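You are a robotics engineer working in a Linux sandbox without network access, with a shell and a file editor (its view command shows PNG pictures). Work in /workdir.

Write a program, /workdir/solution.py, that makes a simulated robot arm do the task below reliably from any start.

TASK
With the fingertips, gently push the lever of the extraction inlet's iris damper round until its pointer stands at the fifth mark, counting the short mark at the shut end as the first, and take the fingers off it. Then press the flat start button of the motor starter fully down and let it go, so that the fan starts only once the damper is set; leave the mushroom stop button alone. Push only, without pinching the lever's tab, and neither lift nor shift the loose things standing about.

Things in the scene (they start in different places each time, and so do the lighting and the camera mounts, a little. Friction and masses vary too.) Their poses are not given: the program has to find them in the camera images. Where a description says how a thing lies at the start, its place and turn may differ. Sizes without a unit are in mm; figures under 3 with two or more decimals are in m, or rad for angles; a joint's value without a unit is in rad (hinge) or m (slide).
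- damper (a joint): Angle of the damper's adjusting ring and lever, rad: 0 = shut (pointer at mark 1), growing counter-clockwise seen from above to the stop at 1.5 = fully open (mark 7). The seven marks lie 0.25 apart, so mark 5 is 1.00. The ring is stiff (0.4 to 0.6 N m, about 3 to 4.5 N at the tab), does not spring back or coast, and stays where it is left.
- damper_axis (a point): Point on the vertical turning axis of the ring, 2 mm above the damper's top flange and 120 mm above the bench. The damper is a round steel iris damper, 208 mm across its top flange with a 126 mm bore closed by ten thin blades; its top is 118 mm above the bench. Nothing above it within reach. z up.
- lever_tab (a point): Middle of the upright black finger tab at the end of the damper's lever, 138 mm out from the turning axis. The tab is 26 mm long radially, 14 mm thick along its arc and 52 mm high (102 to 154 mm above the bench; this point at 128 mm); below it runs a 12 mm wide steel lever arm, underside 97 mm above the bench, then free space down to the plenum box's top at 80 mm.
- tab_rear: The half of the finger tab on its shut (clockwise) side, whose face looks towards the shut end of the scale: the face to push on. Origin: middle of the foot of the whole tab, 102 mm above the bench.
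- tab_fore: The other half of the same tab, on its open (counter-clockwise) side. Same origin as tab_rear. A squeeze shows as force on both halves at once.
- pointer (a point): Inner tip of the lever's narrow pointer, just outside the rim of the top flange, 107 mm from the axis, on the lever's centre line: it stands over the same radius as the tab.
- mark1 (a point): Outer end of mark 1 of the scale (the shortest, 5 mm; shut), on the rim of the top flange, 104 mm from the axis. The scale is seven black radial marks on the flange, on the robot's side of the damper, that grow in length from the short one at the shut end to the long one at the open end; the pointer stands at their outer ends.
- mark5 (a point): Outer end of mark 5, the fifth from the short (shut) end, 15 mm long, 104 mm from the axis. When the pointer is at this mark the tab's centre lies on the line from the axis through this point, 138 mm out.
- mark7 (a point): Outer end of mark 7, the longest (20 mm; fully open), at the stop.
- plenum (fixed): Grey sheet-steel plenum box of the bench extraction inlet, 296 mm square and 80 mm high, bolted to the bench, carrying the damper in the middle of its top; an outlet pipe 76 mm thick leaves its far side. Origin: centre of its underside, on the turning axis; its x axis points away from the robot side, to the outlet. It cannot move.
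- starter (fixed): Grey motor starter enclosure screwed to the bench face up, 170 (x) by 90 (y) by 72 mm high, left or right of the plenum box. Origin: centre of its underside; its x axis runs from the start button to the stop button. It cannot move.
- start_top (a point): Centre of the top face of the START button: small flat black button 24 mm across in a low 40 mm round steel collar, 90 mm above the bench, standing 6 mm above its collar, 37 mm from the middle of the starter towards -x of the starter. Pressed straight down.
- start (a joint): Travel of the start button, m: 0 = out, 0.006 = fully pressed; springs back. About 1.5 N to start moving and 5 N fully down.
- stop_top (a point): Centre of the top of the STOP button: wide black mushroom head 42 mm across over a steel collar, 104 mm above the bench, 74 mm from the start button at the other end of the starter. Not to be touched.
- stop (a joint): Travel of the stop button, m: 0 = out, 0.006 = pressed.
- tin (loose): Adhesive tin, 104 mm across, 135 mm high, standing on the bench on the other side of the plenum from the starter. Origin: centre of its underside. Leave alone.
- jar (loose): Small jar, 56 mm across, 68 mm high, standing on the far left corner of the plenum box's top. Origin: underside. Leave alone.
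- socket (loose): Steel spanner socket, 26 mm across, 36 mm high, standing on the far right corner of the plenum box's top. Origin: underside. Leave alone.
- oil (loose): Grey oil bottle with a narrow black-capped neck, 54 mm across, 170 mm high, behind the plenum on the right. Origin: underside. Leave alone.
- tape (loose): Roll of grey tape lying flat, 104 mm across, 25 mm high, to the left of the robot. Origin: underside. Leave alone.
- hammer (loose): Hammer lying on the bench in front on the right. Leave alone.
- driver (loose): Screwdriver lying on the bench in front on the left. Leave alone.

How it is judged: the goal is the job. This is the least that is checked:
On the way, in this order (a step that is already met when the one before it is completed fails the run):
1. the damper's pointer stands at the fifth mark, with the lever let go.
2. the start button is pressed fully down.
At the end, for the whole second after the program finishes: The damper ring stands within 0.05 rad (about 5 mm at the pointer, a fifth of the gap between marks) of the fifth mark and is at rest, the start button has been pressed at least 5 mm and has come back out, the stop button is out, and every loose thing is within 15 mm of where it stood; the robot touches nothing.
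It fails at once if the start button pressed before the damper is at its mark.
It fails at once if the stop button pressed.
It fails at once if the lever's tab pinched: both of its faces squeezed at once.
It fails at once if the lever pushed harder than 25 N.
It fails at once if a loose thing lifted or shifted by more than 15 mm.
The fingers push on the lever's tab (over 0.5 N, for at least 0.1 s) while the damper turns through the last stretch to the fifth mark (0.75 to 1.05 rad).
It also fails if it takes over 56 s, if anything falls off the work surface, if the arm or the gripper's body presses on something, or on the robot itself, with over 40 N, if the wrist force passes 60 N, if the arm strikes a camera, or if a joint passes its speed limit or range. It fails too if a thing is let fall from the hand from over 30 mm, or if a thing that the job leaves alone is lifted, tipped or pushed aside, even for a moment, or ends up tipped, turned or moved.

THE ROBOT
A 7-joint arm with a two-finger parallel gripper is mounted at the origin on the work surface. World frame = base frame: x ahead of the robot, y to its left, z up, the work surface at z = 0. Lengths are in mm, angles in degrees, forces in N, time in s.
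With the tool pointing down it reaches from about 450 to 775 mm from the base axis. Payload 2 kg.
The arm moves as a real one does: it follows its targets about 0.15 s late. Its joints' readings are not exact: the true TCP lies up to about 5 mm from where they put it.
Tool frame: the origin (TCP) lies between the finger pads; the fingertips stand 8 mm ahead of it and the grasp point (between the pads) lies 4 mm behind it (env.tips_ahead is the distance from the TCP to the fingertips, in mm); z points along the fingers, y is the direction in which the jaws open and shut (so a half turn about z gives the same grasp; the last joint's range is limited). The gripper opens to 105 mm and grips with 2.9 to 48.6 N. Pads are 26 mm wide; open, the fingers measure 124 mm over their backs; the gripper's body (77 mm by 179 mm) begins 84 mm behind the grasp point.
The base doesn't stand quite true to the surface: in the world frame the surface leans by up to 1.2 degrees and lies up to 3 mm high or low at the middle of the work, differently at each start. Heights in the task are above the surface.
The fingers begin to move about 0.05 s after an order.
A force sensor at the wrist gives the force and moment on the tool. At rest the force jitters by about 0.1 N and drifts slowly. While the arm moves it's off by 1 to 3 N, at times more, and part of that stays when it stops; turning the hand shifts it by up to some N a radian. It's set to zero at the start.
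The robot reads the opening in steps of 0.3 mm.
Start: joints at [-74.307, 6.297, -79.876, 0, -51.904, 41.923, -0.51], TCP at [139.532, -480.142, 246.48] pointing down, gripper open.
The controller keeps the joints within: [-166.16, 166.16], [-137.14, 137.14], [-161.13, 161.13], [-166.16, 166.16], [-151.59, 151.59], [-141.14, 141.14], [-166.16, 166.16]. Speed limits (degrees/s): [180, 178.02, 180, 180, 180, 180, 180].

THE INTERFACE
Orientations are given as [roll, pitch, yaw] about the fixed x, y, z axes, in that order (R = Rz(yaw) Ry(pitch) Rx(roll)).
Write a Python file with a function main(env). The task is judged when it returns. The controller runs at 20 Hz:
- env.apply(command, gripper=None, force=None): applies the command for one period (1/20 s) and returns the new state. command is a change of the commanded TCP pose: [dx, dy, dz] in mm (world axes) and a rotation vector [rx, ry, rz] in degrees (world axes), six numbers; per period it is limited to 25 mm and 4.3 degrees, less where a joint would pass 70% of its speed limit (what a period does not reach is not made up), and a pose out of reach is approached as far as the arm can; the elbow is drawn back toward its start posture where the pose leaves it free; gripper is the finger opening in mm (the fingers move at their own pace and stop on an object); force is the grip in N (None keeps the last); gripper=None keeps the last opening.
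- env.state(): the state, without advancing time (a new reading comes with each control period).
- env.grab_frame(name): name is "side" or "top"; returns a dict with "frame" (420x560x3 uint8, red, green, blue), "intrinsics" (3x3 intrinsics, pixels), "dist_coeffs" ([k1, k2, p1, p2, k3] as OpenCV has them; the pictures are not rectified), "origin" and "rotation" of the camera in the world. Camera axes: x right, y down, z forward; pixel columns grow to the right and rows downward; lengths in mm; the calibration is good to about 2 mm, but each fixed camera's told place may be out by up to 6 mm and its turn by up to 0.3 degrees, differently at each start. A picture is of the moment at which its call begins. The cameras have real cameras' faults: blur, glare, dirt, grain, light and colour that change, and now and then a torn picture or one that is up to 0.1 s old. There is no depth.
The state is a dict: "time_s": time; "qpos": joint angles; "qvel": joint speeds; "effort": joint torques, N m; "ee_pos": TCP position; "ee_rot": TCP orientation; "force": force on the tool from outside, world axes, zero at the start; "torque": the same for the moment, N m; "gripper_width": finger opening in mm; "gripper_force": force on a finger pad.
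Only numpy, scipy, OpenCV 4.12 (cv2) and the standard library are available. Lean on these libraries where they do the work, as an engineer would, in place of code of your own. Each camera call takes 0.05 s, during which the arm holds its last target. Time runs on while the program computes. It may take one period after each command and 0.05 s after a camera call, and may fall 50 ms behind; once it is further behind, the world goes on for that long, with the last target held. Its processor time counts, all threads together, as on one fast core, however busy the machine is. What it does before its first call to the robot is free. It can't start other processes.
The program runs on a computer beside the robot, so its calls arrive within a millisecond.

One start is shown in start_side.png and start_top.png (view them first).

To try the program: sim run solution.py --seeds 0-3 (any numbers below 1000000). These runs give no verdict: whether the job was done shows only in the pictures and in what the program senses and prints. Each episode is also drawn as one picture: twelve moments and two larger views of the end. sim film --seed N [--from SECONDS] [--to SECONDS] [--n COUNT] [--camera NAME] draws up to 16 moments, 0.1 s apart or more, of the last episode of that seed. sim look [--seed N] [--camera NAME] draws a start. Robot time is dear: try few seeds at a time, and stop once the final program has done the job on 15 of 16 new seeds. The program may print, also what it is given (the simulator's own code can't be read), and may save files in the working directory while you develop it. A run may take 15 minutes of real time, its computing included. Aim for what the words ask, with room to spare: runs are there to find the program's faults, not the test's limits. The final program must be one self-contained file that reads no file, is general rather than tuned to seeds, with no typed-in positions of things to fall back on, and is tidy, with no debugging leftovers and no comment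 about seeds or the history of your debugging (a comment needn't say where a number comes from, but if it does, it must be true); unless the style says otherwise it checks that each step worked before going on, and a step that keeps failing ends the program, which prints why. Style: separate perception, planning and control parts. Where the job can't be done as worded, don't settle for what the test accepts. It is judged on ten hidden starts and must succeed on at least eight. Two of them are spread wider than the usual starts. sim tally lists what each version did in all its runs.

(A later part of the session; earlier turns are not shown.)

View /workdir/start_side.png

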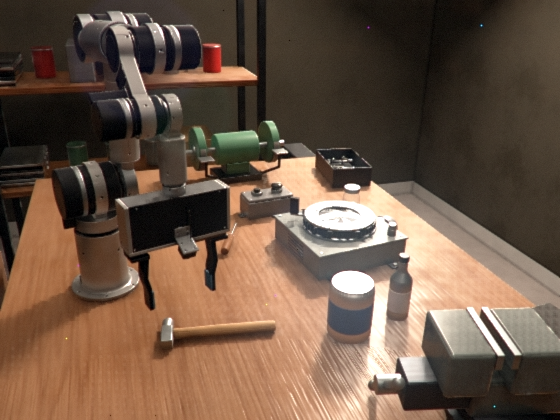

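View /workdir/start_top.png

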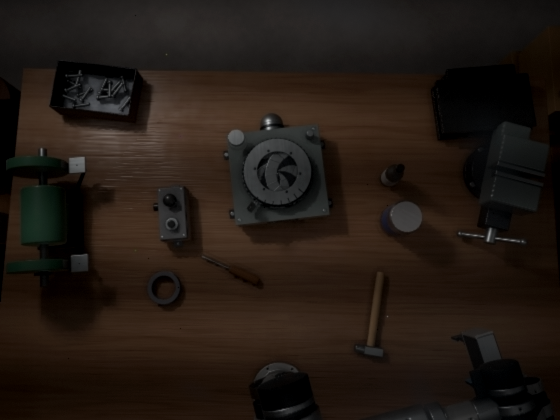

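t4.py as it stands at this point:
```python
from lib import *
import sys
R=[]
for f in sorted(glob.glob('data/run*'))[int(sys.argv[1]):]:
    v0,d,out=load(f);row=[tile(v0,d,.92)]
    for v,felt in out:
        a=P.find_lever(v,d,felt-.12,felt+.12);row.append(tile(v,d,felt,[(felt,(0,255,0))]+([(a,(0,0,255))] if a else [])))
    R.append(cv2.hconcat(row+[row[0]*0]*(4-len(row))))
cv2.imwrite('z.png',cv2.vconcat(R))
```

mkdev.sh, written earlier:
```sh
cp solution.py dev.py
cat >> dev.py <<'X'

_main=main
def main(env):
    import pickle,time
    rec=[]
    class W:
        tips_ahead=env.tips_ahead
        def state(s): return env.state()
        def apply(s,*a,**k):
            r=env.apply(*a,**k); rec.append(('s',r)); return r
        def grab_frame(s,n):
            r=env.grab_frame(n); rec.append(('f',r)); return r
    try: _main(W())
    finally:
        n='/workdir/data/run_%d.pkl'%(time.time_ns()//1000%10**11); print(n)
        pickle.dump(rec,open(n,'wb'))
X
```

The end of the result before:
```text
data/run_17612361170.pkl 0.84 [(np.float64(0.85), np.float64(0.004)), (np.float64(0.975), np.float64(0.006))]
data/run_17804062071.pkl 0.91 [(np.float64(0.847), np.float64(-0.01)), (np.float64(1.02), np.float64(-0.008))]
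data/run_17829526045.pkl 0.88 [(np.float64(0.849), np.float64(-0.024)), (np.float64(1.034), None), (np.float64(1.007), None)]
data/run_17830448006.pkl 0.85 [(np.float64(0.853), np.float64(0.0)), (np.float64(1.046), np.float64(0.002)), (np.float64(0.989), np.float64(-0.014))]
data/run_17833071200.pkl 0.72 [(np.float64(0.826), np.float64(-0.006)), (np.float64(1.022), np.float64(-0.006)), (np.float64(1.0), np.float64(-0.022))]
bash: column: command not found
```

```bash
cd /workdir; sed -i 's/min() < 0.07 or/min() < 0.1 or/' work.py; sh mkdev.sh; sim run dev.py --seeds 106,121,134,129; python3 t4.py 5
```

View /workdir/z.png

```text
seed 106: ran (30.62 s, 0.22 s of it while the program computed)
  peaks (forces smoothed over 0.04 s; joint_speed as a share of its limit): {'wrist_N': 12.62, 'joint_speed': 0.36}
  printed:
    [636. -77.] 2.5 [463. 326.] [ 2.5 -6. ]
    Damper at 0.848 rad; the fifth mark is at 1.000.
    14.3 0.851 {'mark': 0.956, 'margin': 0.691, 'st': 1.504, 'sriv': 0.972, 'hand': 0.919, 'res': 2.737, 'tab': 0.833, 'triv': 0.089, 'cmin': 0.625, 'raw': 0.847}
    Damper at 1.000 rad; the fifth mark is at 1.000.
    22.5 1.004 {'mark': 0.956, 'margin': 0.691, 'st': 1.504, 'sriv': 0.972, 'hand': 0.919, 'res': 3.976, 'tab': 0.779, 'triv': 0.26, 'cmin': 0.654, 'raw': 0.998}
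    26.7167 96.62568916713084 89.96055398468971 [-2.6 -1.  12. ]
    4.862036114248625
    Start button pressed 6.7 mm to its stop and let go.
    /workdir/data/run_18068858143.pkl
seed 121: ran (31.32 s, 0.17 s of it while the program computed)
  peaks (forces smoothed over 0.04 s; joint_speed as a share of its limit): {'wrist_N': 12.41, 'joint_speed': 0.36}
  printed:
    [656. -85.] 2.16 [ 411.5 -392.5] [-4.5 -8.5]
    Damper at 0.844 rad; the fifth mark is at 1.000.
    14.5 0.849 {'mark': 0.81, 'margin': 0.457, 'st': 1.568, 'sriv': 1.202, 'hand': 0.837, 'res': 3.457, 'tab': 0.57, 'triv': 0.0, 'cmin': 0.493, 'raw': 0.841}
    Damper at 1.000 rad; the fifth mark is at 1.000.
    22.8 1.006 {'mark': 0.81, 'margin': 0.457, 'st': 1.568, 'sriv': 1.202, 'hand': 0.837, 'res': 3.81, 'tab': 0.592, 'triv': 0.0, 'cmin': 0.539, 'raw': 1.0}
    27.425 91.85840141294719 85.32646407624168 [-2.2  2.5 12.2]
    5.009646062875419
    Start button pressed 6.5 mm to its stop and let go.
    /workdir/data/run_18074660583.pkl
seed 134: ran (31.44 s, 0.14 s of it while the program computed)
  peaks (forces smoothed over 0.04 s; joint_speed as a share of its limit): {'wrist_N': 11.74, 'joint_speed': 0.31}
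  printed:
    [659.  88.] 3.02 [333.  348.5] [ 0. -9.]
    Damper at 0.857 rad; the fifth mark is at 1.000.
    15.2 0.857 {'mark': 0.919, 'margin': 0.663, 'st': 1.514, 'sriv': 1.073, 'hand': 0.913, 'res': 4.836, 'tab': 0.236, 'triv': 0.08, 'cmin': 0.166, 'raw': 0.857}
    Damper at 1.000 rad; the fifth mark is at 1.000.
    23.6 0.999 {'mark': 0.919, 'margin': 0.663, 'st': 1.514, 'sriv': 1.073, 'hand': 0.913, 'res': 4.446, 'tab': 0.2, 'triv': 0.072, 'cmin': 0.192, 'raw': 1.003}
    27.5917 98.43708720500378 91.79150255412151 [-3.5 -0.3 11. ]
    5.788304874150697
    Start button pressed 6.6 mm to its stop and let go.
    /workdir/data/run_18070852082.pkl
seed 129: ran (30.98 s, 0.18 s of it while the program computed)
  peaks (forces smoothed over 0.04 s; joint_speed as a share of its limit): {'wrist_N': 12.08, 'joint_speed': 0.42}
  printed:
    [637. -22.] 2.4 [ 493.5 -342. ] [-2.5 -2.5]
    Damper at 0.843 rad; the fifth mark is at 1.000.
    14.2 0.855 {'mark': 0.942, 'margin': 0.675, 'st': 1.471, 'sriv': 1.103, 'hand': 0.73, 'res': 4.704, 'tab': 0.899, 'triv': 0.0, 'cmin': 0.843, 'raw': 0.837}
    Damper at 1.001 rad; the fifth mark is at 1.000.
    22.3 1.013 {'mark': 0.942, 'margin': 0.675, 'st': 1.471, 'sriv': 1.103, 'hand': 0.73, 'res': 4.453, 'tab': 0.817, 'triv': 0.0, 'cmin': 0.65, 'raw': 1.001}
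    27.0833 91.84151032475778 85.41892495935237 [-0.9  3.6 11.6]
    4.416371775406745
    Start button pressed 6.4 mm to its stop and let go.
    /workdir/data/run_18070159295.pkl
seed 106 drawn, picture: /workdir/pics/film_16_106.png
seed 121 drawn, picture: /workdir/pics/film_16_121.png
seed 129 drawn, picture: /workdir/pics/film_16_129.png
seed 134 drawn, picture: /workdir/pics/film_16_134.png
4 run
```

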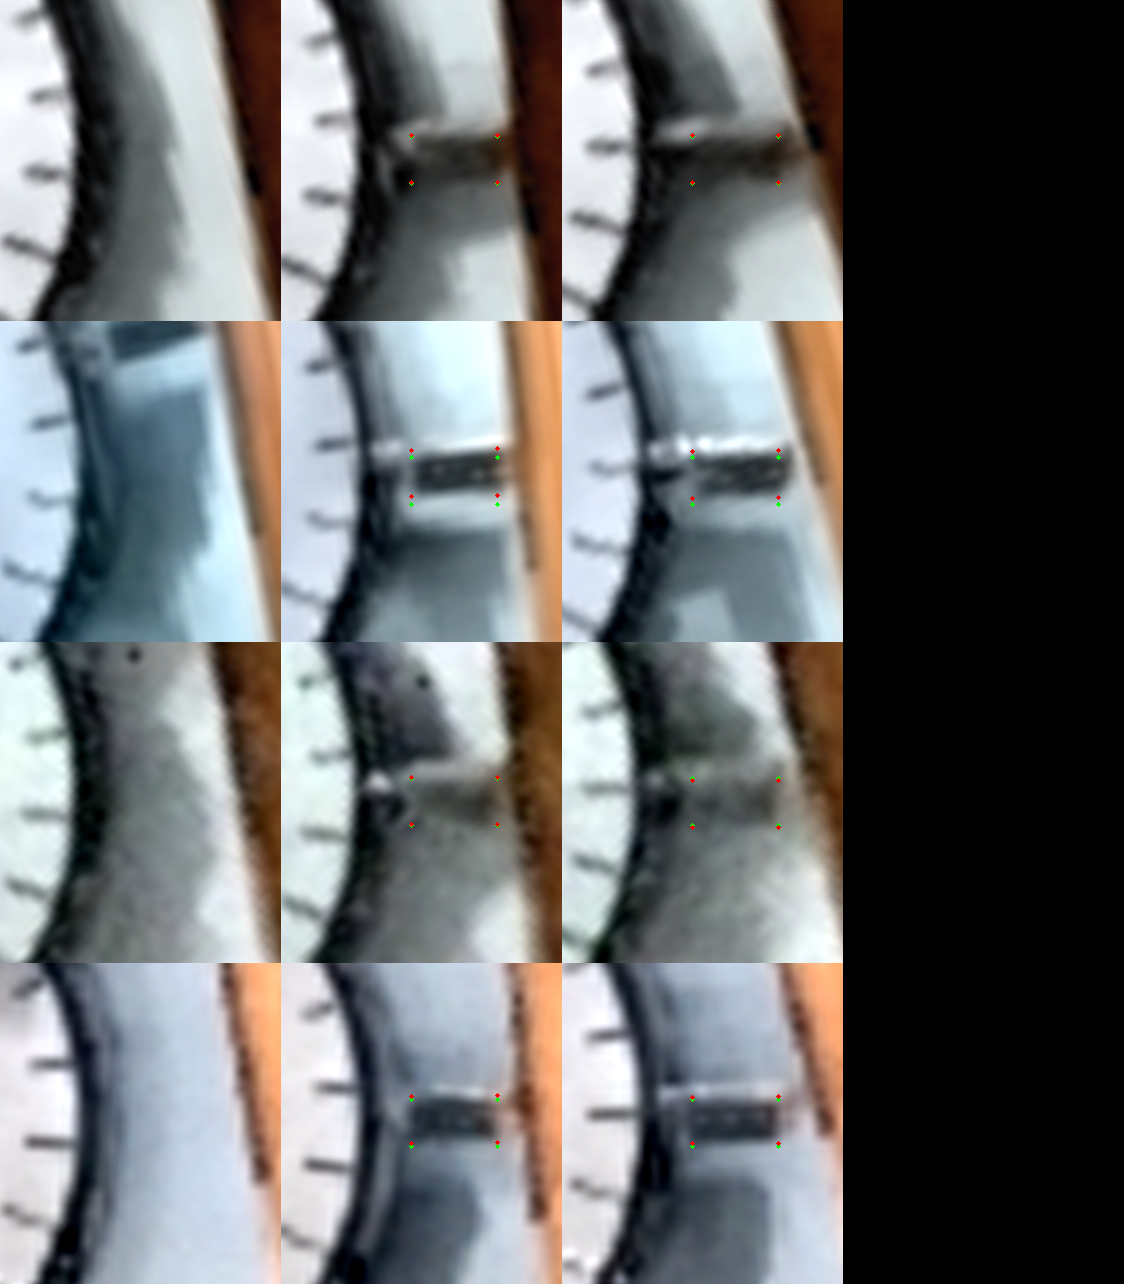

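```bash
cd /workdir; sed -i 's/require(score > 0.6 and/require(score > 0.5 and/' work.py; grep -v DBG work.py > solution.py; sed -n '/^def finger_outline/,$p' solution.py; sim run solution.py --seeds 2000-2003
```

```text
def finger_outline(view, pose, opening, points):
    """Coverage of the two fingers' ends on a grid at the height of their tips."""
    fine = 4
    step = (points[0, 1, 0] - points[0, 0, 0]) / fine
    cover = np.zeros((fine * (points.shape[0] - 1) + 1, fine * (points.shape[1] - 1) + 1), np.float32)
    for side in (-1, 1):
        corners = [(x, side * (opening / 2 + y), z) for x in (-FINGER_HALF_WIDTH, FINGER_HALF_WIDTH)
                   for y in (0, FINGER_THICK) for z in (0, -60)]
        seen = view.onto_plane(pose.tips + pose.turn.apply(corners), pose.tips[2])
        hull = cv2.convexHull(np.round((seen - points[0, 0]) / step).astype(np.int32))
        cv2.fillConvexPoly(cover, hull, 1.0)
    return cv2.GaussianBlur(cover, (0, 0), 1.5 / step)[::fine, ::fine]


def find_hand_offset(sightings):
    """How far in xy the camera sees the fingertips from where the arm reports them.

    Takes two (view, pose, opening) sightings that differ only in the opening, so that
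    the difference of the pictures holds nothing but the fingers.
    """
    tips = sightings[0][1].tips
    step, half_x, half_y, search = 0.5, 55, 24, 25
    points = grid(tips[:2], half_x + search, half_y + search, step)
    images, model = [], 0
    for view, pose, opening in sightings:
        image = view.read(view.colour, points, tips[2])
        images.append(image / np.maximum(np.median(image[::4, ::4], axis=(0, 1)), 1.0))
        model += finger_outline(view, pose, opening, grid(tips[:2], half_x, half_y, step))
    seen, score = best_point(points, match(np.linalg.norm(images[0] - images[1], axis=-1), model))
    offset = seen - tips[:2]
    require(score > 0.5 and np.abs(offset).max() < search - 2, "the fingertips are not to be seen")
    return offset


# ------------------------------------------------------------------------ planning

TRAVEL_Z = 205.0     # fingertips clear of the tallest loose thing
PUSH_Z = 132.0       # fingertips on the tab's upper half, above the flange and the pointer
STAND_OFF = 0.11     # angle between the finger and the tab while the hand comes down or goes up
FIRST_AIM = TARGET - 0.15
FINGER_LEAD = (TAB_HALF_THICK + FINGER_THICK) / TAB_R  # from the hand's middle to the tab's


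def upright(xy, z, facing):
    """Fingers straight down, the jaws across the direction `facing`."""
    return Pose(np.array([*xy, z]), Rotation.from_euler("xyz", [np.pi, 0, facing + np.pi]))


def showing_pose(attempt):
    """Hand tilted on its side so that the top camera sees the fingers; each attempt elsewhere."""
    pose = upright([305.0, -80.0 - 50 * attempt], TRAVEL_Z + 10, -np.pi / 2)
    return Pose(pose.tips, Rotation.from_euler("x", np.pi / 4) * pose.turn)


def lever_pose(damper, angle, z):
    """Fingertips on the tab's circle at a damper angle, their backs square to the arc."""
    direction = damper.shut + angle
    return upright(damper.axis + TAB_R * heading(direction), z, direction + np.pi)


def lever_angle(damper, tips):
    """Damper angle at which the fingertips stand."""
    return wrapped(bearing(tips[:2] - damper.axis) - damper.shut)


def button_pose(button, z):
    return upright(button, z, bearing(button))


def parking_pose(damper, button):
    """Arm swung to the starter's side, out of the top camera's view of the damper."""
    centre = bearing(damper.axis)
    swing = centre + np.copysign(0.75, bearing(button) - centre)
    return upright(520.0 * heading(swing), TRAVEL_Z, swing)


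def eased(duration):
    """Fractions of a smooth move, one for each control period."""
    t = np.linspace(0, 1, max(int(np.ceil(duration / PERIOD)), 6) + 1)[1:]
    return t * t * (3 - 2 * t)


def swing_path(start, goal, speed, turn_speed=1.2):
    """Path that swings round the base, so that the hand keeps its distance from it."""
    a, b = (np.array([np.hypot(*p.tips[:2]), bearing(p.tips), p.tips[2]]) for p in (start, goal))
    turn = (goal.turn * start.turn.inv()).as_rotvec()
    length = np.linalg.norm((b - a) * [1, max(a[0], b[0]), 1])
    path = []
    for k in eased(1.5 * max(length / speed, np.linalg.norm(turn) / turn_speed)):
        radius, swing, z = a + k * (b - a)
        path.append(Pose(np.array([*(radius * heading(swing)), z]),
                         Rotation.from_rotvec(k * turn) * start.turn))
    return path


def arc_path(damper, start, goal, speed):
    """Path along the tab's circle between two damper angles."""
    return [lever_pose(damper, start + k * (goal - start), PUSH_Z)
            for k in eased(1.5 * TAB_R * abs(goal - start) / speed)]


# ------------------------------------------------------------------------- control

FORCE_LIMIT = 15.0


class Arm:
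    """Moves the fingertips along paths and watches the wrist force."""

    def __init__(self, env):
        self.env = env
        self.state = env.state()
        self.target = self.pose
        self.rest_force = np.zeros(3)

    @property
    def time(self):
        return self.state["time_s"]

    @property
    def pose(self):
        turn = Rotation.from_euler("xyz", self.state["ee_rot"], degrees=True)
        return Pose(self.state["ee_pos"] + turn.apply([0, 0, self.env.tips_ahead]), turn)

    @property
    def force(self):
        return self.state["force"] - self.rest_force

    def step(self, pose, opening=None):
        ahead = [0, 0, self.env.tips_ahead]
        shift = pose.tips - pose.turn.apply(ahead) - self.target.tips + self.target.turn.apply(ahead)
        turn = (pose.turn * self.target.turn.inv()).as_rotvec(degrees=True)
        self.state = self.env.apply(np.r_[shift, turn], gripper=opening)
        self.target = pose

    def hold(self, duration, opening=None):
        for _ in range(round(duration / PERIOD)):
            self.step(self.target, opening)

    def follow(self, path, force_limit=FORCE_LIMIT):
        """Runs a path; if the force passes the limit, goes back a little along it and fails."""
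        for i, pose in enumerate(path):
            self.step(pose)
            force = np.linalg.norm(self.force)
            if force > force_limit:
                for earlier in path[max(i - 10, 0):i][::-1]:
                    self.step(earlier)
                raise StepFailed(f"the hand met {force:.0f} N where it should not")

    def move(self, goal, speed=420.0, force_limit=FORCE_LIMIT):
        self.follow(swing_path(self.target, goal, speed), force_limit)

    def settle(self):
        """Comes to rest in free air, makes up any lost motion and takes the force's zero."""
        goal = self.target
        for _ in range(ATTEMPTS):
            self.hold(0.3)
            if np.linalg.norm(self.pose.tips - goal.tips) < 2.5:
                self.rest_force = self.state["force"].copy()
                return
            self.hold(0.2)
            self.target = self.pose
            self.move(goal)
        raise StepFailed(f"the hand cannot reach {goal.tips.round()}")

    def rise(self):
        """Lifts the hand straight up to the travel height."""
        tips = self.target.tips
        goal = Pose(np.array([*tips[:2], max(tips[2], TRAVEL_Z)]), self.target.turn)
        self.move(goal, speed=220.0, force_limit=np.inf)

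    def set_opening(self, opening):
        for _ in range(40):
            self.hold(PERIOD, opening)
            if abs(self.state["gripper_width"] - opening) < 1.5:
                self.hold(0.15)
                return
        raise StepFailed(f"the fingers do not move to an opening of {opening:.0f} mm")

    def look(self, frames=8):
        view = View([self.env.grab_frame("top") for _ in range(frames)])
        self.state = self.env.state()
        return view


# ------------------------------------------------------------------------- the job

TOLERANCE = 0.02     # on the damper's angle
TOUCH_FORCE = 1.0    # less than it takes to start the button moving
PRESS_FORCE = 9.0    # well over what it takes to hold the button fully down


def with_retries(name, action):
    for attempt in range(ATTEMPTS):
        try:
            return action(attempt)
        except StepFailed as failure:
            print(f"{name}, attempt {attempt + 1}: {failure}.")
    raise StepFailed(f"{name.lower()} failed {ATTEMPTS} times")


def survey(arm):
    """The damper and the start button, as the camera places them."""
    view = arm.look(frames=10)
    axis = find_axis(view)
    damper = Damper(axis, find_scale(view, axis))
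    return damper, find_start_button(view, damper)


def calibrate(arm, attempt):
    """Offset from the arm's coordinates to the camera's. Leaves the fingers shut."""
    arm.hold(PERIOD, opening=60.0)
    arm.move(showing_pose(attempt))
    arm.settle()
    sightings = []
    for opening in (60.0, 0.0):
        arm.set_opening(opening)
        sightings.append((arm.look(frames=6), arm.pose, arm.state["gripper_width"]))
    return find_hand_offset(sightings)


def push_lever(arm, damper, behind, aim, speed):
    """Pushes the tab to `aim`, coming down clear of the damper angle `behind`.

    Returns the damper angle at which the fingers left the tab, or None if they did not feel it.
    """
    sense = np.sign(aim - behind)
    start, end = behind - sense * (FINGER_LEAD + STAND_OFF), aim - sense * FINGER_LEAD
    against = -sense * heading(damper.shut + end + np.pi / 2)

    def reached():
        return lever_angle(damper, arm.pose.tips) + sense * FINGER_LEAD

    arm.move(lever_pose(damper, start, TRAVEL_Z))
    arm.move(lever_pose(damper, start, TAB_TOP_Z + 15), speed=220.0)
    arm.settle()
    arm.move(lever_pose(damper, start, PUSH_Z), speed=70.0, force_limit=7.0)
    arm.follow(arc_path(damper, start, end, speed))
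    resistance = arm.force[:2] @ against
    arm.hold(0.25)
    # Friction in the joints can leave the hand a little short; creep on until it is there.
    for _ in range(20):
        if sense * (aim - reached()) < 0.004:
            break
        end += sense * 0.0015
        arm.follow([lever_pose(damper, end, PUSH_Z)])
    arm.hold(0.15)
    angle = reached()
    arm.follow(arc_path(damper, end, end - sense * STAND_OFF, speed=60.0))
    return angle if resistance > 1.5 else None


def read_lever(arm, damper, felt):
    """Damper angle from the camera, sought round where it was felt; None if it is unclear."""
    low, high = (-0.1, FULLY_OPEN + 0.1) if felt is None else (felt - 0.09, felt + 0.09)
    for frames in (8, 14):
        angle = find_lever(arm.look(frames), damper, low, high)
        if angle is not None:
            return angle
    return None


def set_damper(arm, seen_damper, offset, parking):
    """Pushes the lever short of the mark, then onto it, reading the tab after each push.

    The first push starts from beyond the shut end, which is clear wherever the lever stands.
    """
    damper = Damper(seen_damper.axis - offset, seen_damper.shut)
    angle, goal, speed = 0.0, FIRST_AIM, 55.0
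    gaps, bias = [], 0.0  # angle seen less angle felt, for each push and on average
    for _ in range(1 + ATTEMPTS):
        try:
            felt = push_lever(arm, damper, angle - bias, goal - bias, speed)
        except StepFailed as failure:
            print(f"Push broken off: {failure}.")
            felt = None
        arm.rise()
        arm.move(parking)
        arm.settle()
        seen = read_lever(arm, seen_damper, felt)
        require(seen is not None or felt is not None, "the lever was neither felt nor seen")
        if seen is None:
            print("The tab is unclear in the picture; going by where the fingers felt it.")
        elif felt is not None:
            gaps.append(seen - felt)
            # The calibration, which expects no gap, weighs half as much as a picture.
            bias = sum(gaps) / (len(gaps) + 0.5)
        angle = seen if felt is None else felt + bias
        print(f"Damper at {angle:.3f} rad; the fifth mark is at {TARGET:.3f}.")
        if abs(angle - TARGET) < TOLERANCE:
            return
        goal, speed = TARGET, 30.0
    raise StepFailed("the lever does not come to stand at the fifth mark")


def press_start(arm, button):
    """Presses the button to its stop and checks by feel that it went down and came back."""
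    def creep(speed):
        arm.follow([button_pose(button, arm.target.tips[2] + speed * PERIOD)], force_limit=25.0)

    try:
        arm.move(button_pose(button, TRAVEL_Z))
        arm.move(button_pose(button, START_Z + 20), speed=200.0)
        arm.settle()
        top = arm.pose.tips[2]
        while arm.force[2] < PRESS_FORCE:
            require(arm.target.tips[2] > START_Z - 26, "the fingers found no button to press")
            touching = arm.force[2] > TOUCH_FORCE
            if not touching:
                top = arm.pose.tips[2]
            creep(-5.0 if touching else -12.0)
        arm.hold(0.3)
        bottom = returned = arm.pose.tips[2]
        while arm.target.tips[2] < top + 10:
            creep(12.0)
            if arm.force[2] > TOUCH_FORCE:
                returned = arm.pose.tips[2]
    finally:
        arm.rise()
    require(top - bottom > 0.8 * START_TRAVEL, f"the button gave only {top - bottom:.1f} mm")
    require(returned - bottom > 0.3 * START_TRAVEL, "the button was not felt to spring back")
    print(f"Start button pressed {top - bottom:.1f} mm to its stop and let go.")


def main(env):
    arm = Arm(env)
    try:
        damper, button = with_retries("The survey", lambda _: survey(arm))
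        offset = with_retries("The calibration", lambda attempt: calibrate(arm, attempt))
        set_damper(arm, damper, offset, parking_pose(damper, button))
        with_retries("The press", lambda _: press_start(arm, button - offset))
    except StepFailed as failure:
        print(f"Stopped: {failure}.")
    arm.hold(0.3)
seed 2000: ran (30.97 s, 0.22 s of it while the program computed)
  peaks (forces smoothed over 0.04 s; joint_speed as a share of its limit): {'wrist_N': 12.02, 'joint_speed': 0.45}
  printed:
    Damper at 0.844 rad; the fifth mark is at 1.000.
    Damper at 1.003 rad; the fifth mark is at 1.000.
    Start button pressed 6.2 mm to its stop and let go.
seed 2001: ran (31.37 s, 0.12 s of it while the program computed)
  peaks (forces smoothed over 0.04 s; joint_speed as a share of its limit): {'wrist_N': 12.84, 'joint_speed': 0.31}
  printed:
    Damper at 0.859 rad; the fifth mark is at 1.000.
    Damper at 1.001 rad; the fifth mark is at 1.000.
    Start button pressed 6.4 mm to its stop and let go.
seed 2002: ran (32.83 s, 0.13 s of it while the program computed)
  peaks (forces smoothed over 0.04 s; joint_speed as a share of its limit): {'wrist_N': 11.69, 'joint_speed': 0.32}
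  printed:
    Damper at 0.843 rad; the fifth mark is at 1.000.
    Damper at 1.001 rad; the fifth mark is at 1.000.
    Start button pressed 6.4 mm to its stop and let go.
seed 2003: ran (31.75 s, 0.2 s of it while the program computed)
  peaks (forces smoothed over 0.04 s; joint_speed as a share of its limit): {'wrist_N': 13.36, 'joint_speed': 0.41}
  printed:
    Damper at 0.849 rad; the fifth mark is at 1.000.
    Damper at 1.000 rad; the fifth mark is at 1.000.
    Start button pressed 6.6 mm to its stop and let go.
seed 2000 drawn, picture: /workdir/pics/film_20_2000.png
seed 2001 drawn, picture: /workdir/pics/film_20_2001.png
seed 2002 drawn, picture: /workdir/pics/film_20_2002.png
seed 2003 drawn, picture: /workdir/pics/film_20_2003.png
4 run
```

```bash
cd /workdir; python3 - <<'E'
s=open('solution.py').read()
s=s.replace('''    @property
    def time(self):
        return self.state["time_s"]

''','').replace('''        view = View([self.env.grab_frame("top") for _ in range(frames)])
        self.state = self.env.state()
        return view
''','''        return View([self.env.grab_frame("top") for _ in range(frames)])
''').replace("def look(self, frames=8)","def look(self, frames)")
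open('solution.py','w').write(s)
E
sim run solution.py --seeds 3000-3003 | grep -v drawn; sim run solution.py --seeds 3004-3007| grep -v drawn
```

```text
seed 3000: ran (30.97 s, 0.17 s of it while the program computed)
  peaks (forces smoothed over 0.04 s; joint_speed as a share of its limit): {'wrist_N': 11.67, 'joint_speed': 0.46}
  printed:
    Damper at 0.846 rad; the fifth mark is at 1.000.
    Damper at 1.004 rad; the fifth mark is at 1.000.
    Start button pressed 6.6 mm to its stop and let go.
seed 3001: ran (32.22 s, 0.17 s of it while the program computed)
  peaks (forces smoothed over 0.04 s; joint_speed as a share of its limit): {'wrist_N': 13.27, 'joint_speed': 0.33}
  printed:
    Damper at 0.834 rad; the fifth mark is at 1.000.
    Damper at 1.000 rad; the fifth mark is at 1.000.
    Start button pressed 6.3 mm to its stop and let go.
seed 3002: ran (31.81 s, 0.16 s of it while the program computed)
  peaks (forces smoothed over 0.04 s; joint_speed as a share of its limit): {'wrist_N': 12.95, 'joint_speed': 0.35}
  printed:
    Damper at 0.833 rad; the fifth mark is at 1.000.
    Damper at 1.000 rad; the fifth mark is at 1.000.
    Start button pressed 6.1 mm to its stop and let go.
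seed 3003: ran (31.62 s, 0.17 s of it while the program computed)
  peaks (forces smoothed over 0.04 s; joint_speed as a share of its limit): {'wrist_N': 13.53, 'joint_speed': 0.35}
  printed:
    Damper at 0.838 rad; the fifth mark is at 1.000.
    Damper at 1.001 rad; the fifth mark is at 1.000.
    Start button pressed 6.4 mm to its stop and let go.
4 run
seed 3004: ran (32.77 s, 0.17 s of it while the program computed)
  peaks (forces smoothed over 0.04 s; joint_speed as a share of its limit): {'wrist_N': 13.9, 'joint_speed': 0.34}
  printed:
    The tab is unclear in the picture; going by where the fingers felt it.
    Damper at 0.848 rad; the fifth mark is at 1.000.
    Damper at 0.997 rad; the fifth mark is at 1.000.
    Start button pressed 6.5 mm to its stop and let go.
seed 3005: ran (30.52 s, 0.17 s of it while the program computed)
  peaks (forces smoothed over 0.04 s; joint_speed as a share of its limit): {'wrist_N': 12.59, 'joint_speed': 0.42}
  printed:
    Damper at 0.848 rad; the fifth mark is at 1.000.
    Damper at 1.000 rad; the fifth mark is at 1.000.
    Start button pressed 6.5 mm to its stop and let go.
seed 3006: ran (30.45 s, 0.15 s of it while the program computed)
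  peaks (forces smoothed over 0.04 s; joint_speed as a share of its limit): {'wrist_N': 12.15, 'joint_speed': 0.45}
  printed:
    Damper at 0.841 rad; the fifth mark is at 1.000.
    Damper at 1.001 rad; the fifth mark is at 1.000.
    Start button pressed 6.5 mm to its stop and let go.
seed 3007: ran (31.56 s, 0.16 s of it while the program computed)
  peaks (forces smoothed over 0.04 s; joint_speed as a share of its limit): {'wrist_N': 11.78, 'joint_speed': 0.34}
  printed:
    Damper at 0.856 rad; the fifth mark is at 1.000.
    Damper at 1.002 rad; the fifth mark is at 1.000.
    Start button pressed 6.5 mm to its stop and let go.
4 run
```

```bash
cd /workdir; sim run solution.py --seeds 3008-3011 | grep -v drawn; sim run solution.py --seeds 3012-3015| grep -v drawn; sim tally
python3 - <<'E'
import glob,cv2,numpy as np
T=[];U=[]
for s in range(3000,3016):
    im=cv2.imread(glob.glob('pics/film_*_%d.png'%s)[0]);top=im[675:,:600]
    g=cv2.cvtColor(top,6);c=cv2.HoughCircles(g[100:290,190:410],cv2.HOUGH_GRADIENT,1,100,param1=80,param2=12,minRadius=35,maxRadius=39)[0,0]
    x,y=int(c[0]+190),int(c[1]+100)
    t=cv2.resize(top[y-15:y+65,x-55:x+65],None,fx=4,fy=4,interpolation=cv2.INTER_CUBIC);t=cv2.normalize(t,None,0,255,cv2.NORM_MINMAX)
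    cv2.putText(t,str(s),(4,18),0,.6,(0,255,255),2);T.append(t);U.append(cv2.resize(im[675:,600:],(480,360),interpolation=cv2.INTER_AREA))
for X,n in((T,'z.png'),(U,'z2.png')):cv2.imwrite(n,cv2.vconcat([cv2.hconcat(X[i:i+4]) for i in range(0,16,4)]))
E
```

View /workdir/z.png

View /workdir/z2.png

```text
seed 3008: ran (30.32 s, 0.12 s of it while the program computed)
  peaks (forces smoothed over 0.04 s; joint_speed as a share of its limit): {'wrist_N': 12.53, 'joint_speed': 0.41}
  printed:
    Damper at 0.848 rad; the fifth mark is at 1.000.
    Damper at 1.000 rad; the fifth mark is at 1.000.
    Start button pressed 6.5 mm to its stop and let go.
seed 3009: ran (31.28 s, 0.13 s of it while the program computed)
  peaks (forces smoothed over 0.04 s; joint_speed as a share of its limit): {'wrist_N': 13.12, 'joint_speed': 0.35}
  printed:
    Damper at 0.833 rad; the fifth mark is at 1.000.
    Damper at 0.999 rad; the fifth mark is at 1.000.
    Start button pressed 6.4 mm to its stop and let go.
seed 3010: ran (30.81 s, 0.16 s of it while the program computed)
  peaks (forces smoothed over 0.04 s; joint_speed as a share of its limit): {'wrist_N': 11.91, 'joint_speed': 0.41}
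  printed:
    Damper at 0.848 rad; the fifth mark is at 1.000.
    Damper at 1.001 rad; the fifth mark is at 1.000.
    Start button pressed 6.4 mm to its stop and let go.
seed 3011: ran (32.11 s, 0.16 s of it while the program computed)
  peaks (forces smoothed over 0.04 s; joint_speed as a share of its limit): {'wrist_N': 13.62, 'joint_speed': 0.4}
  printed:
    The tab is unclear in the picture; going by where the fingers felt it.
    Damper at 0.850 rad; the fifth mark is at 1.000.
    The tab is unclear in the picture; going by where the fingers felt it.
    Damper at 1.001 rad; the fifth mark is at 1.000.
    Start button pressed 6.3 mm to its stop and let go.
4 run
seed 3012: ran (30.73 s, 0.13 s of it while the program computed)
  peaks (forces smoothed over 0.04 s; joint_speed as a share of its limit): {'wrist_N': 10.72, 'joint_speed': 0.45}
  printed:
    Damper at 0.843 rad; the fifth mark is at 1.000.
    Damper at 0.999 rad; the fifth mark is at 1.000.
    Start button pressed 6.5 mm to its stop and let go.
seed 3013: ran (32.23 s, 0.13 s of it while the program computed)
  peaks (forces smoothed over 0.04 s; joint_speed as a share of its limit): {'wrist_N': 11.89, 'joint_speed': 0.34}
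  printed:
    Damper at 0.831 rad; the fifth mark is at 1.000.
    Damper at 0.999 rad; the fifth mark is at 1.000.
    Start button pressed 6.5 mm to its stop and let go.
seed 3014: ran (30.2 s, 0.1 s of it while the program computed)
  peaks (forces smoothed over 0.04 s; joint_speed as a share of its limit): {'wrist_N': 13.5, 'joint_speed': 0.35}
  printed:
    Damper at 0.855 rad; the fifth mark is at 1.000.
    Damper at 1.002 rad; the fifth mark is at 1.000.
    Start button pressed 6.7 mm to its stop and let go.
seed 3015: ran (32.85 s, 0.15 s of it while the program computed)
  peaks (forces smoothed over 0.04 s; joint_speed as a share of its limit): {'wrist_N': 13.05, 'joint_speed': 0.43}
  printed:
    Damper at 0.833 rad; the fifth mark is at 1.000.
    Damper at 1.002 rad; the fifth mark is at 1.000.
    Start button pressed 6.3 mm to its stop and let go.
4 run
version 1, cap.py: 6 runs, on seeds 0-5; peak wrist force 0 N, highest fall 0 mm, largest shift of a thing to be left alone 0 mm
version 2, ex.py: 1 runs, on seeds 1; peak wrist force 1 N, highest fall 0 mm, largest shift of a thing to be left alone 0 mm
version 3, dev.py: 1 runs, on seeds 0; peak wrist force 14 N, highest fall 0 mm, largest shift of a thing to be left alone 0 mm
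version 4, dev.py: 4 runs, on seeds 102-103,116,137; peak wrist force 13 N, highest fall 0 mm, largest shift of a thing to be left alone 0 mm
version 5, dev.py: 4 runs, on seeds 106,121,129,134; peak wrist force 13 N, highest fall 0 mm, largest shift of a thing to be left alone 0 mm
version 6, solution.py: 4 runs, on seeds 2000-2003; peak wrist force 13 N, highest fall 0 mm, largest shift of a thing to be left alone 0 mm
version 7, solution.py as it stands: 16 runs, on seeds 3000-3015; peak wrist force 14 N, highest fall 0 mm, largest shift of a thing to be left alone 0 mm
```

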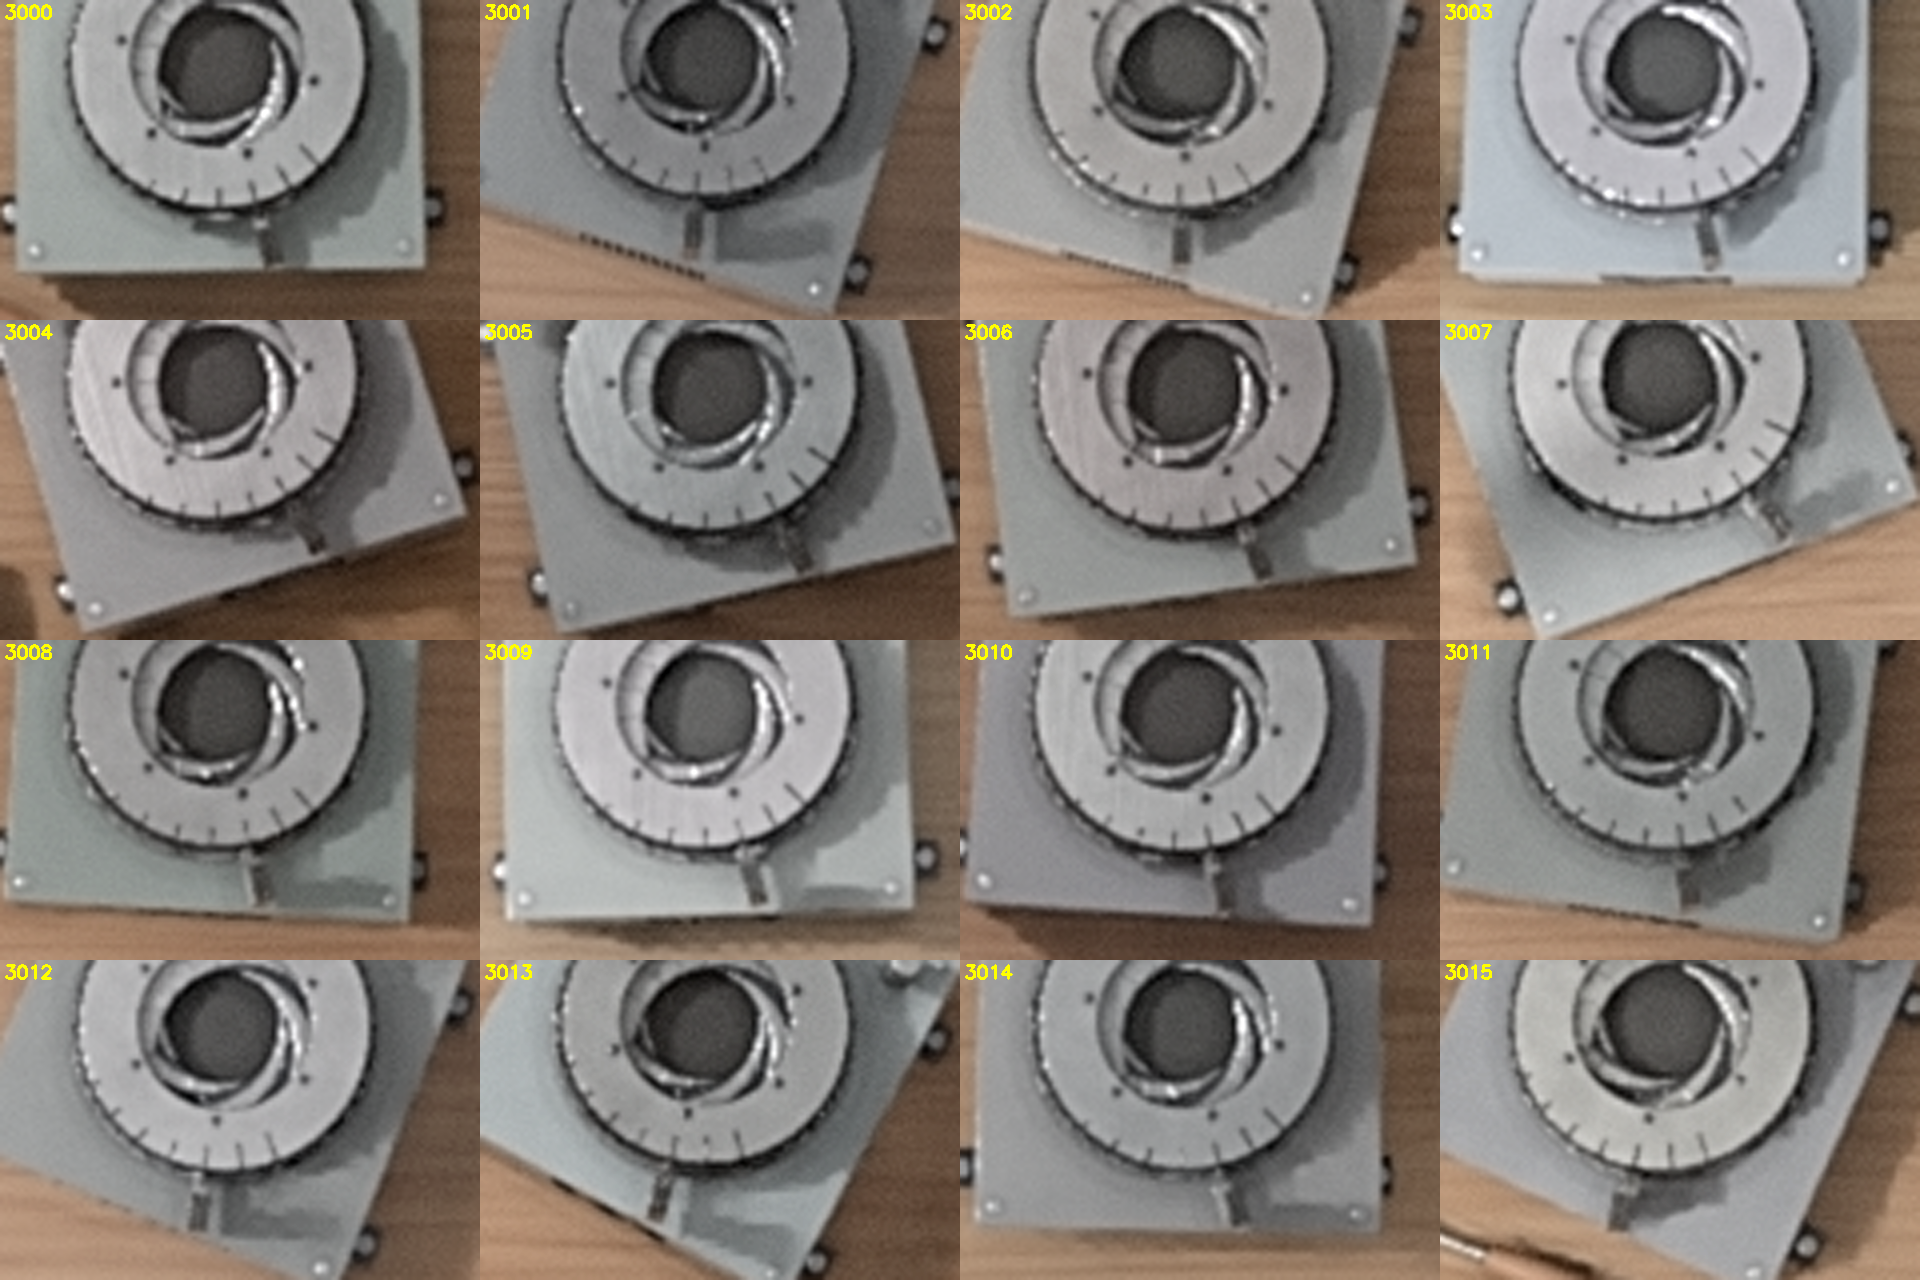

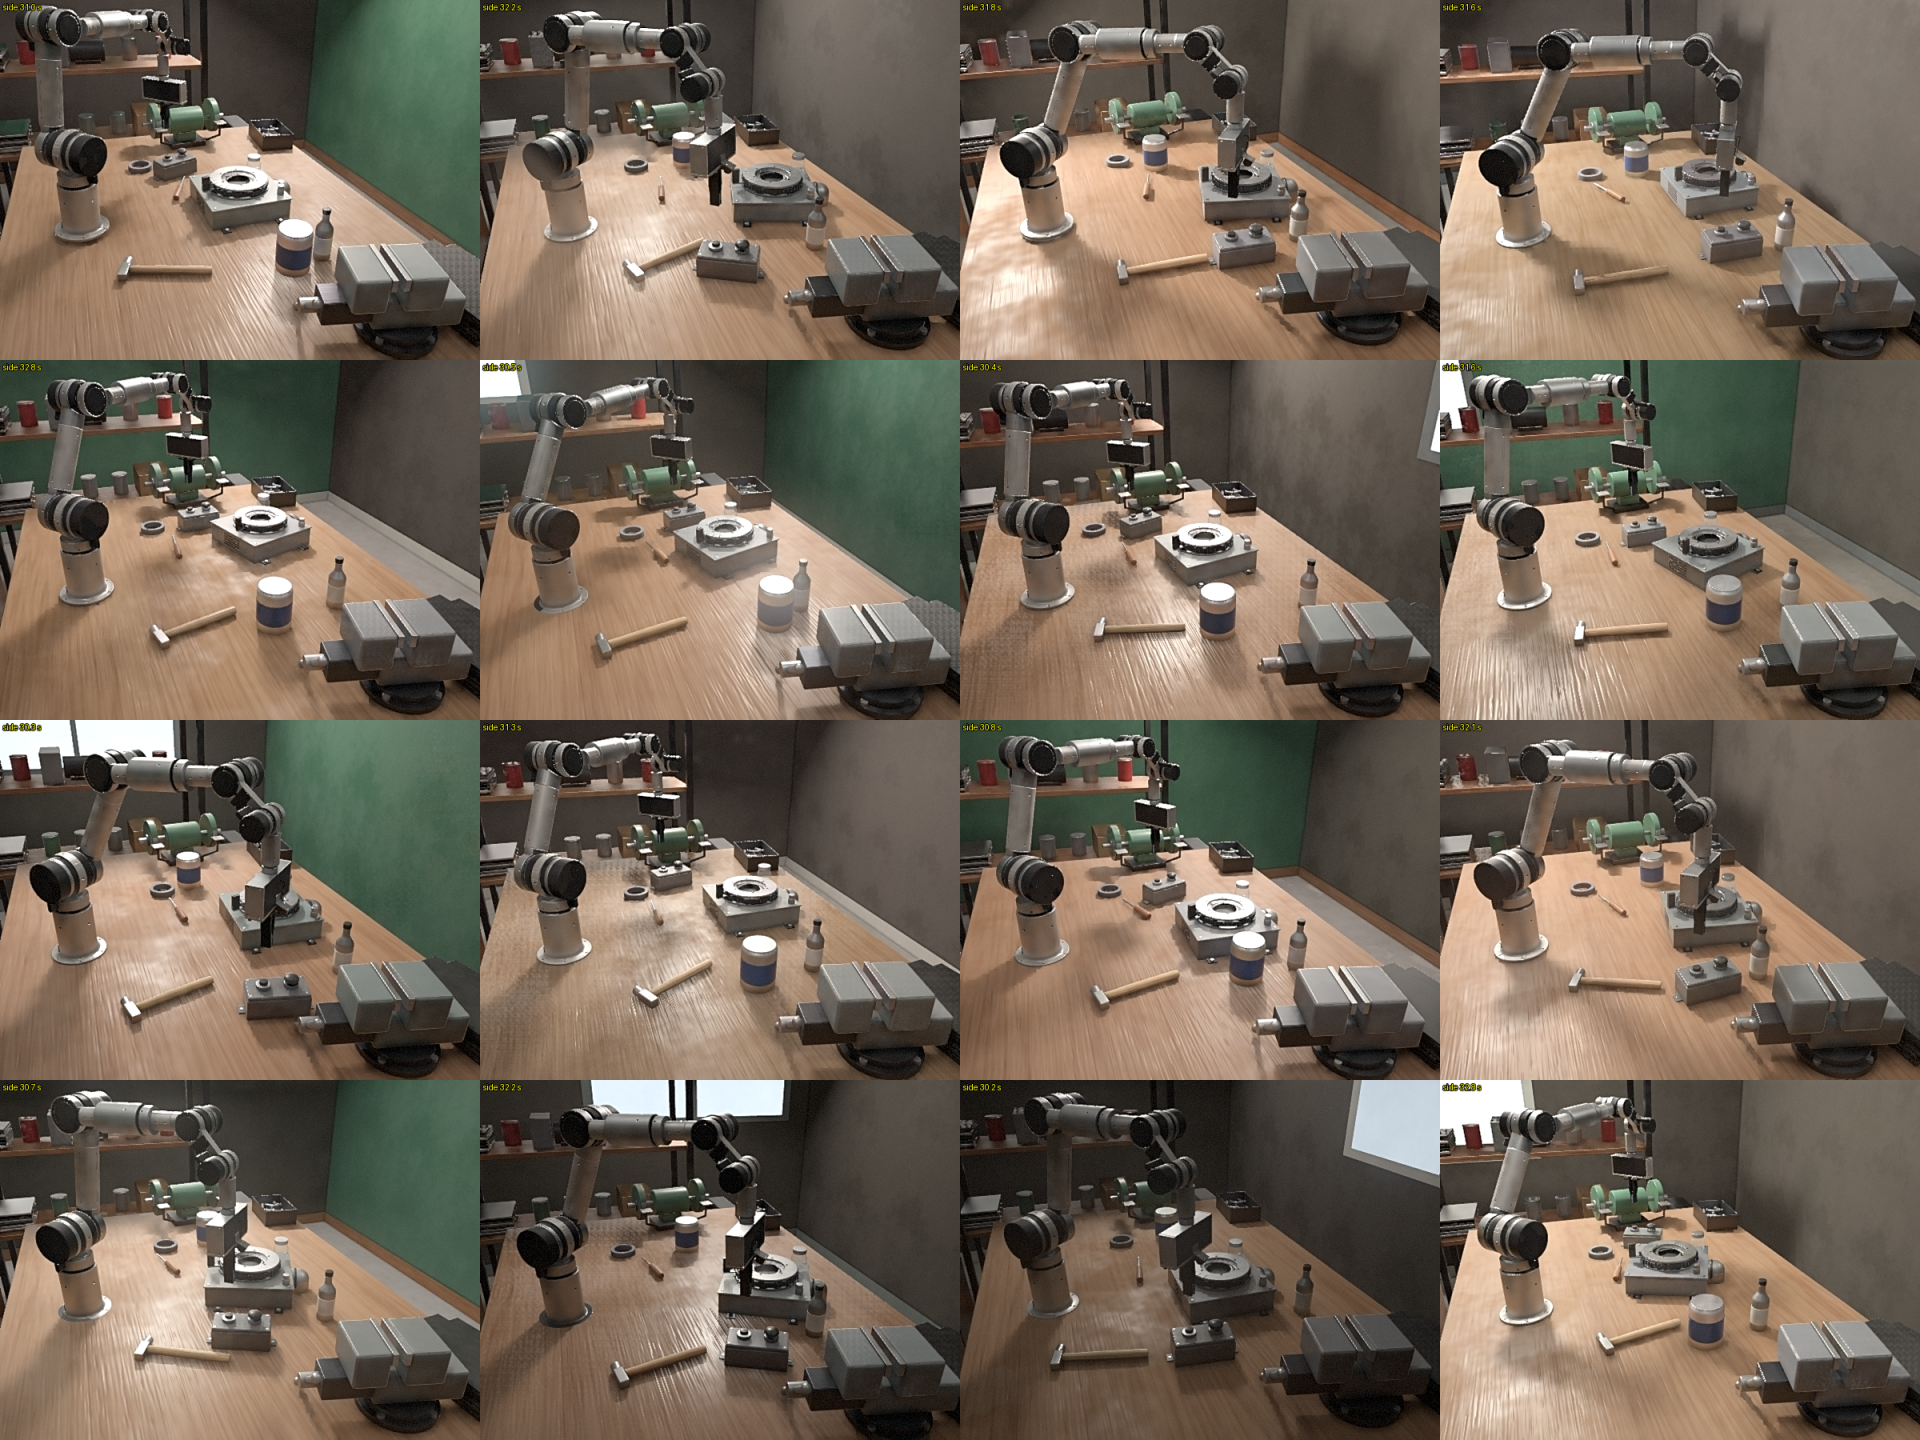

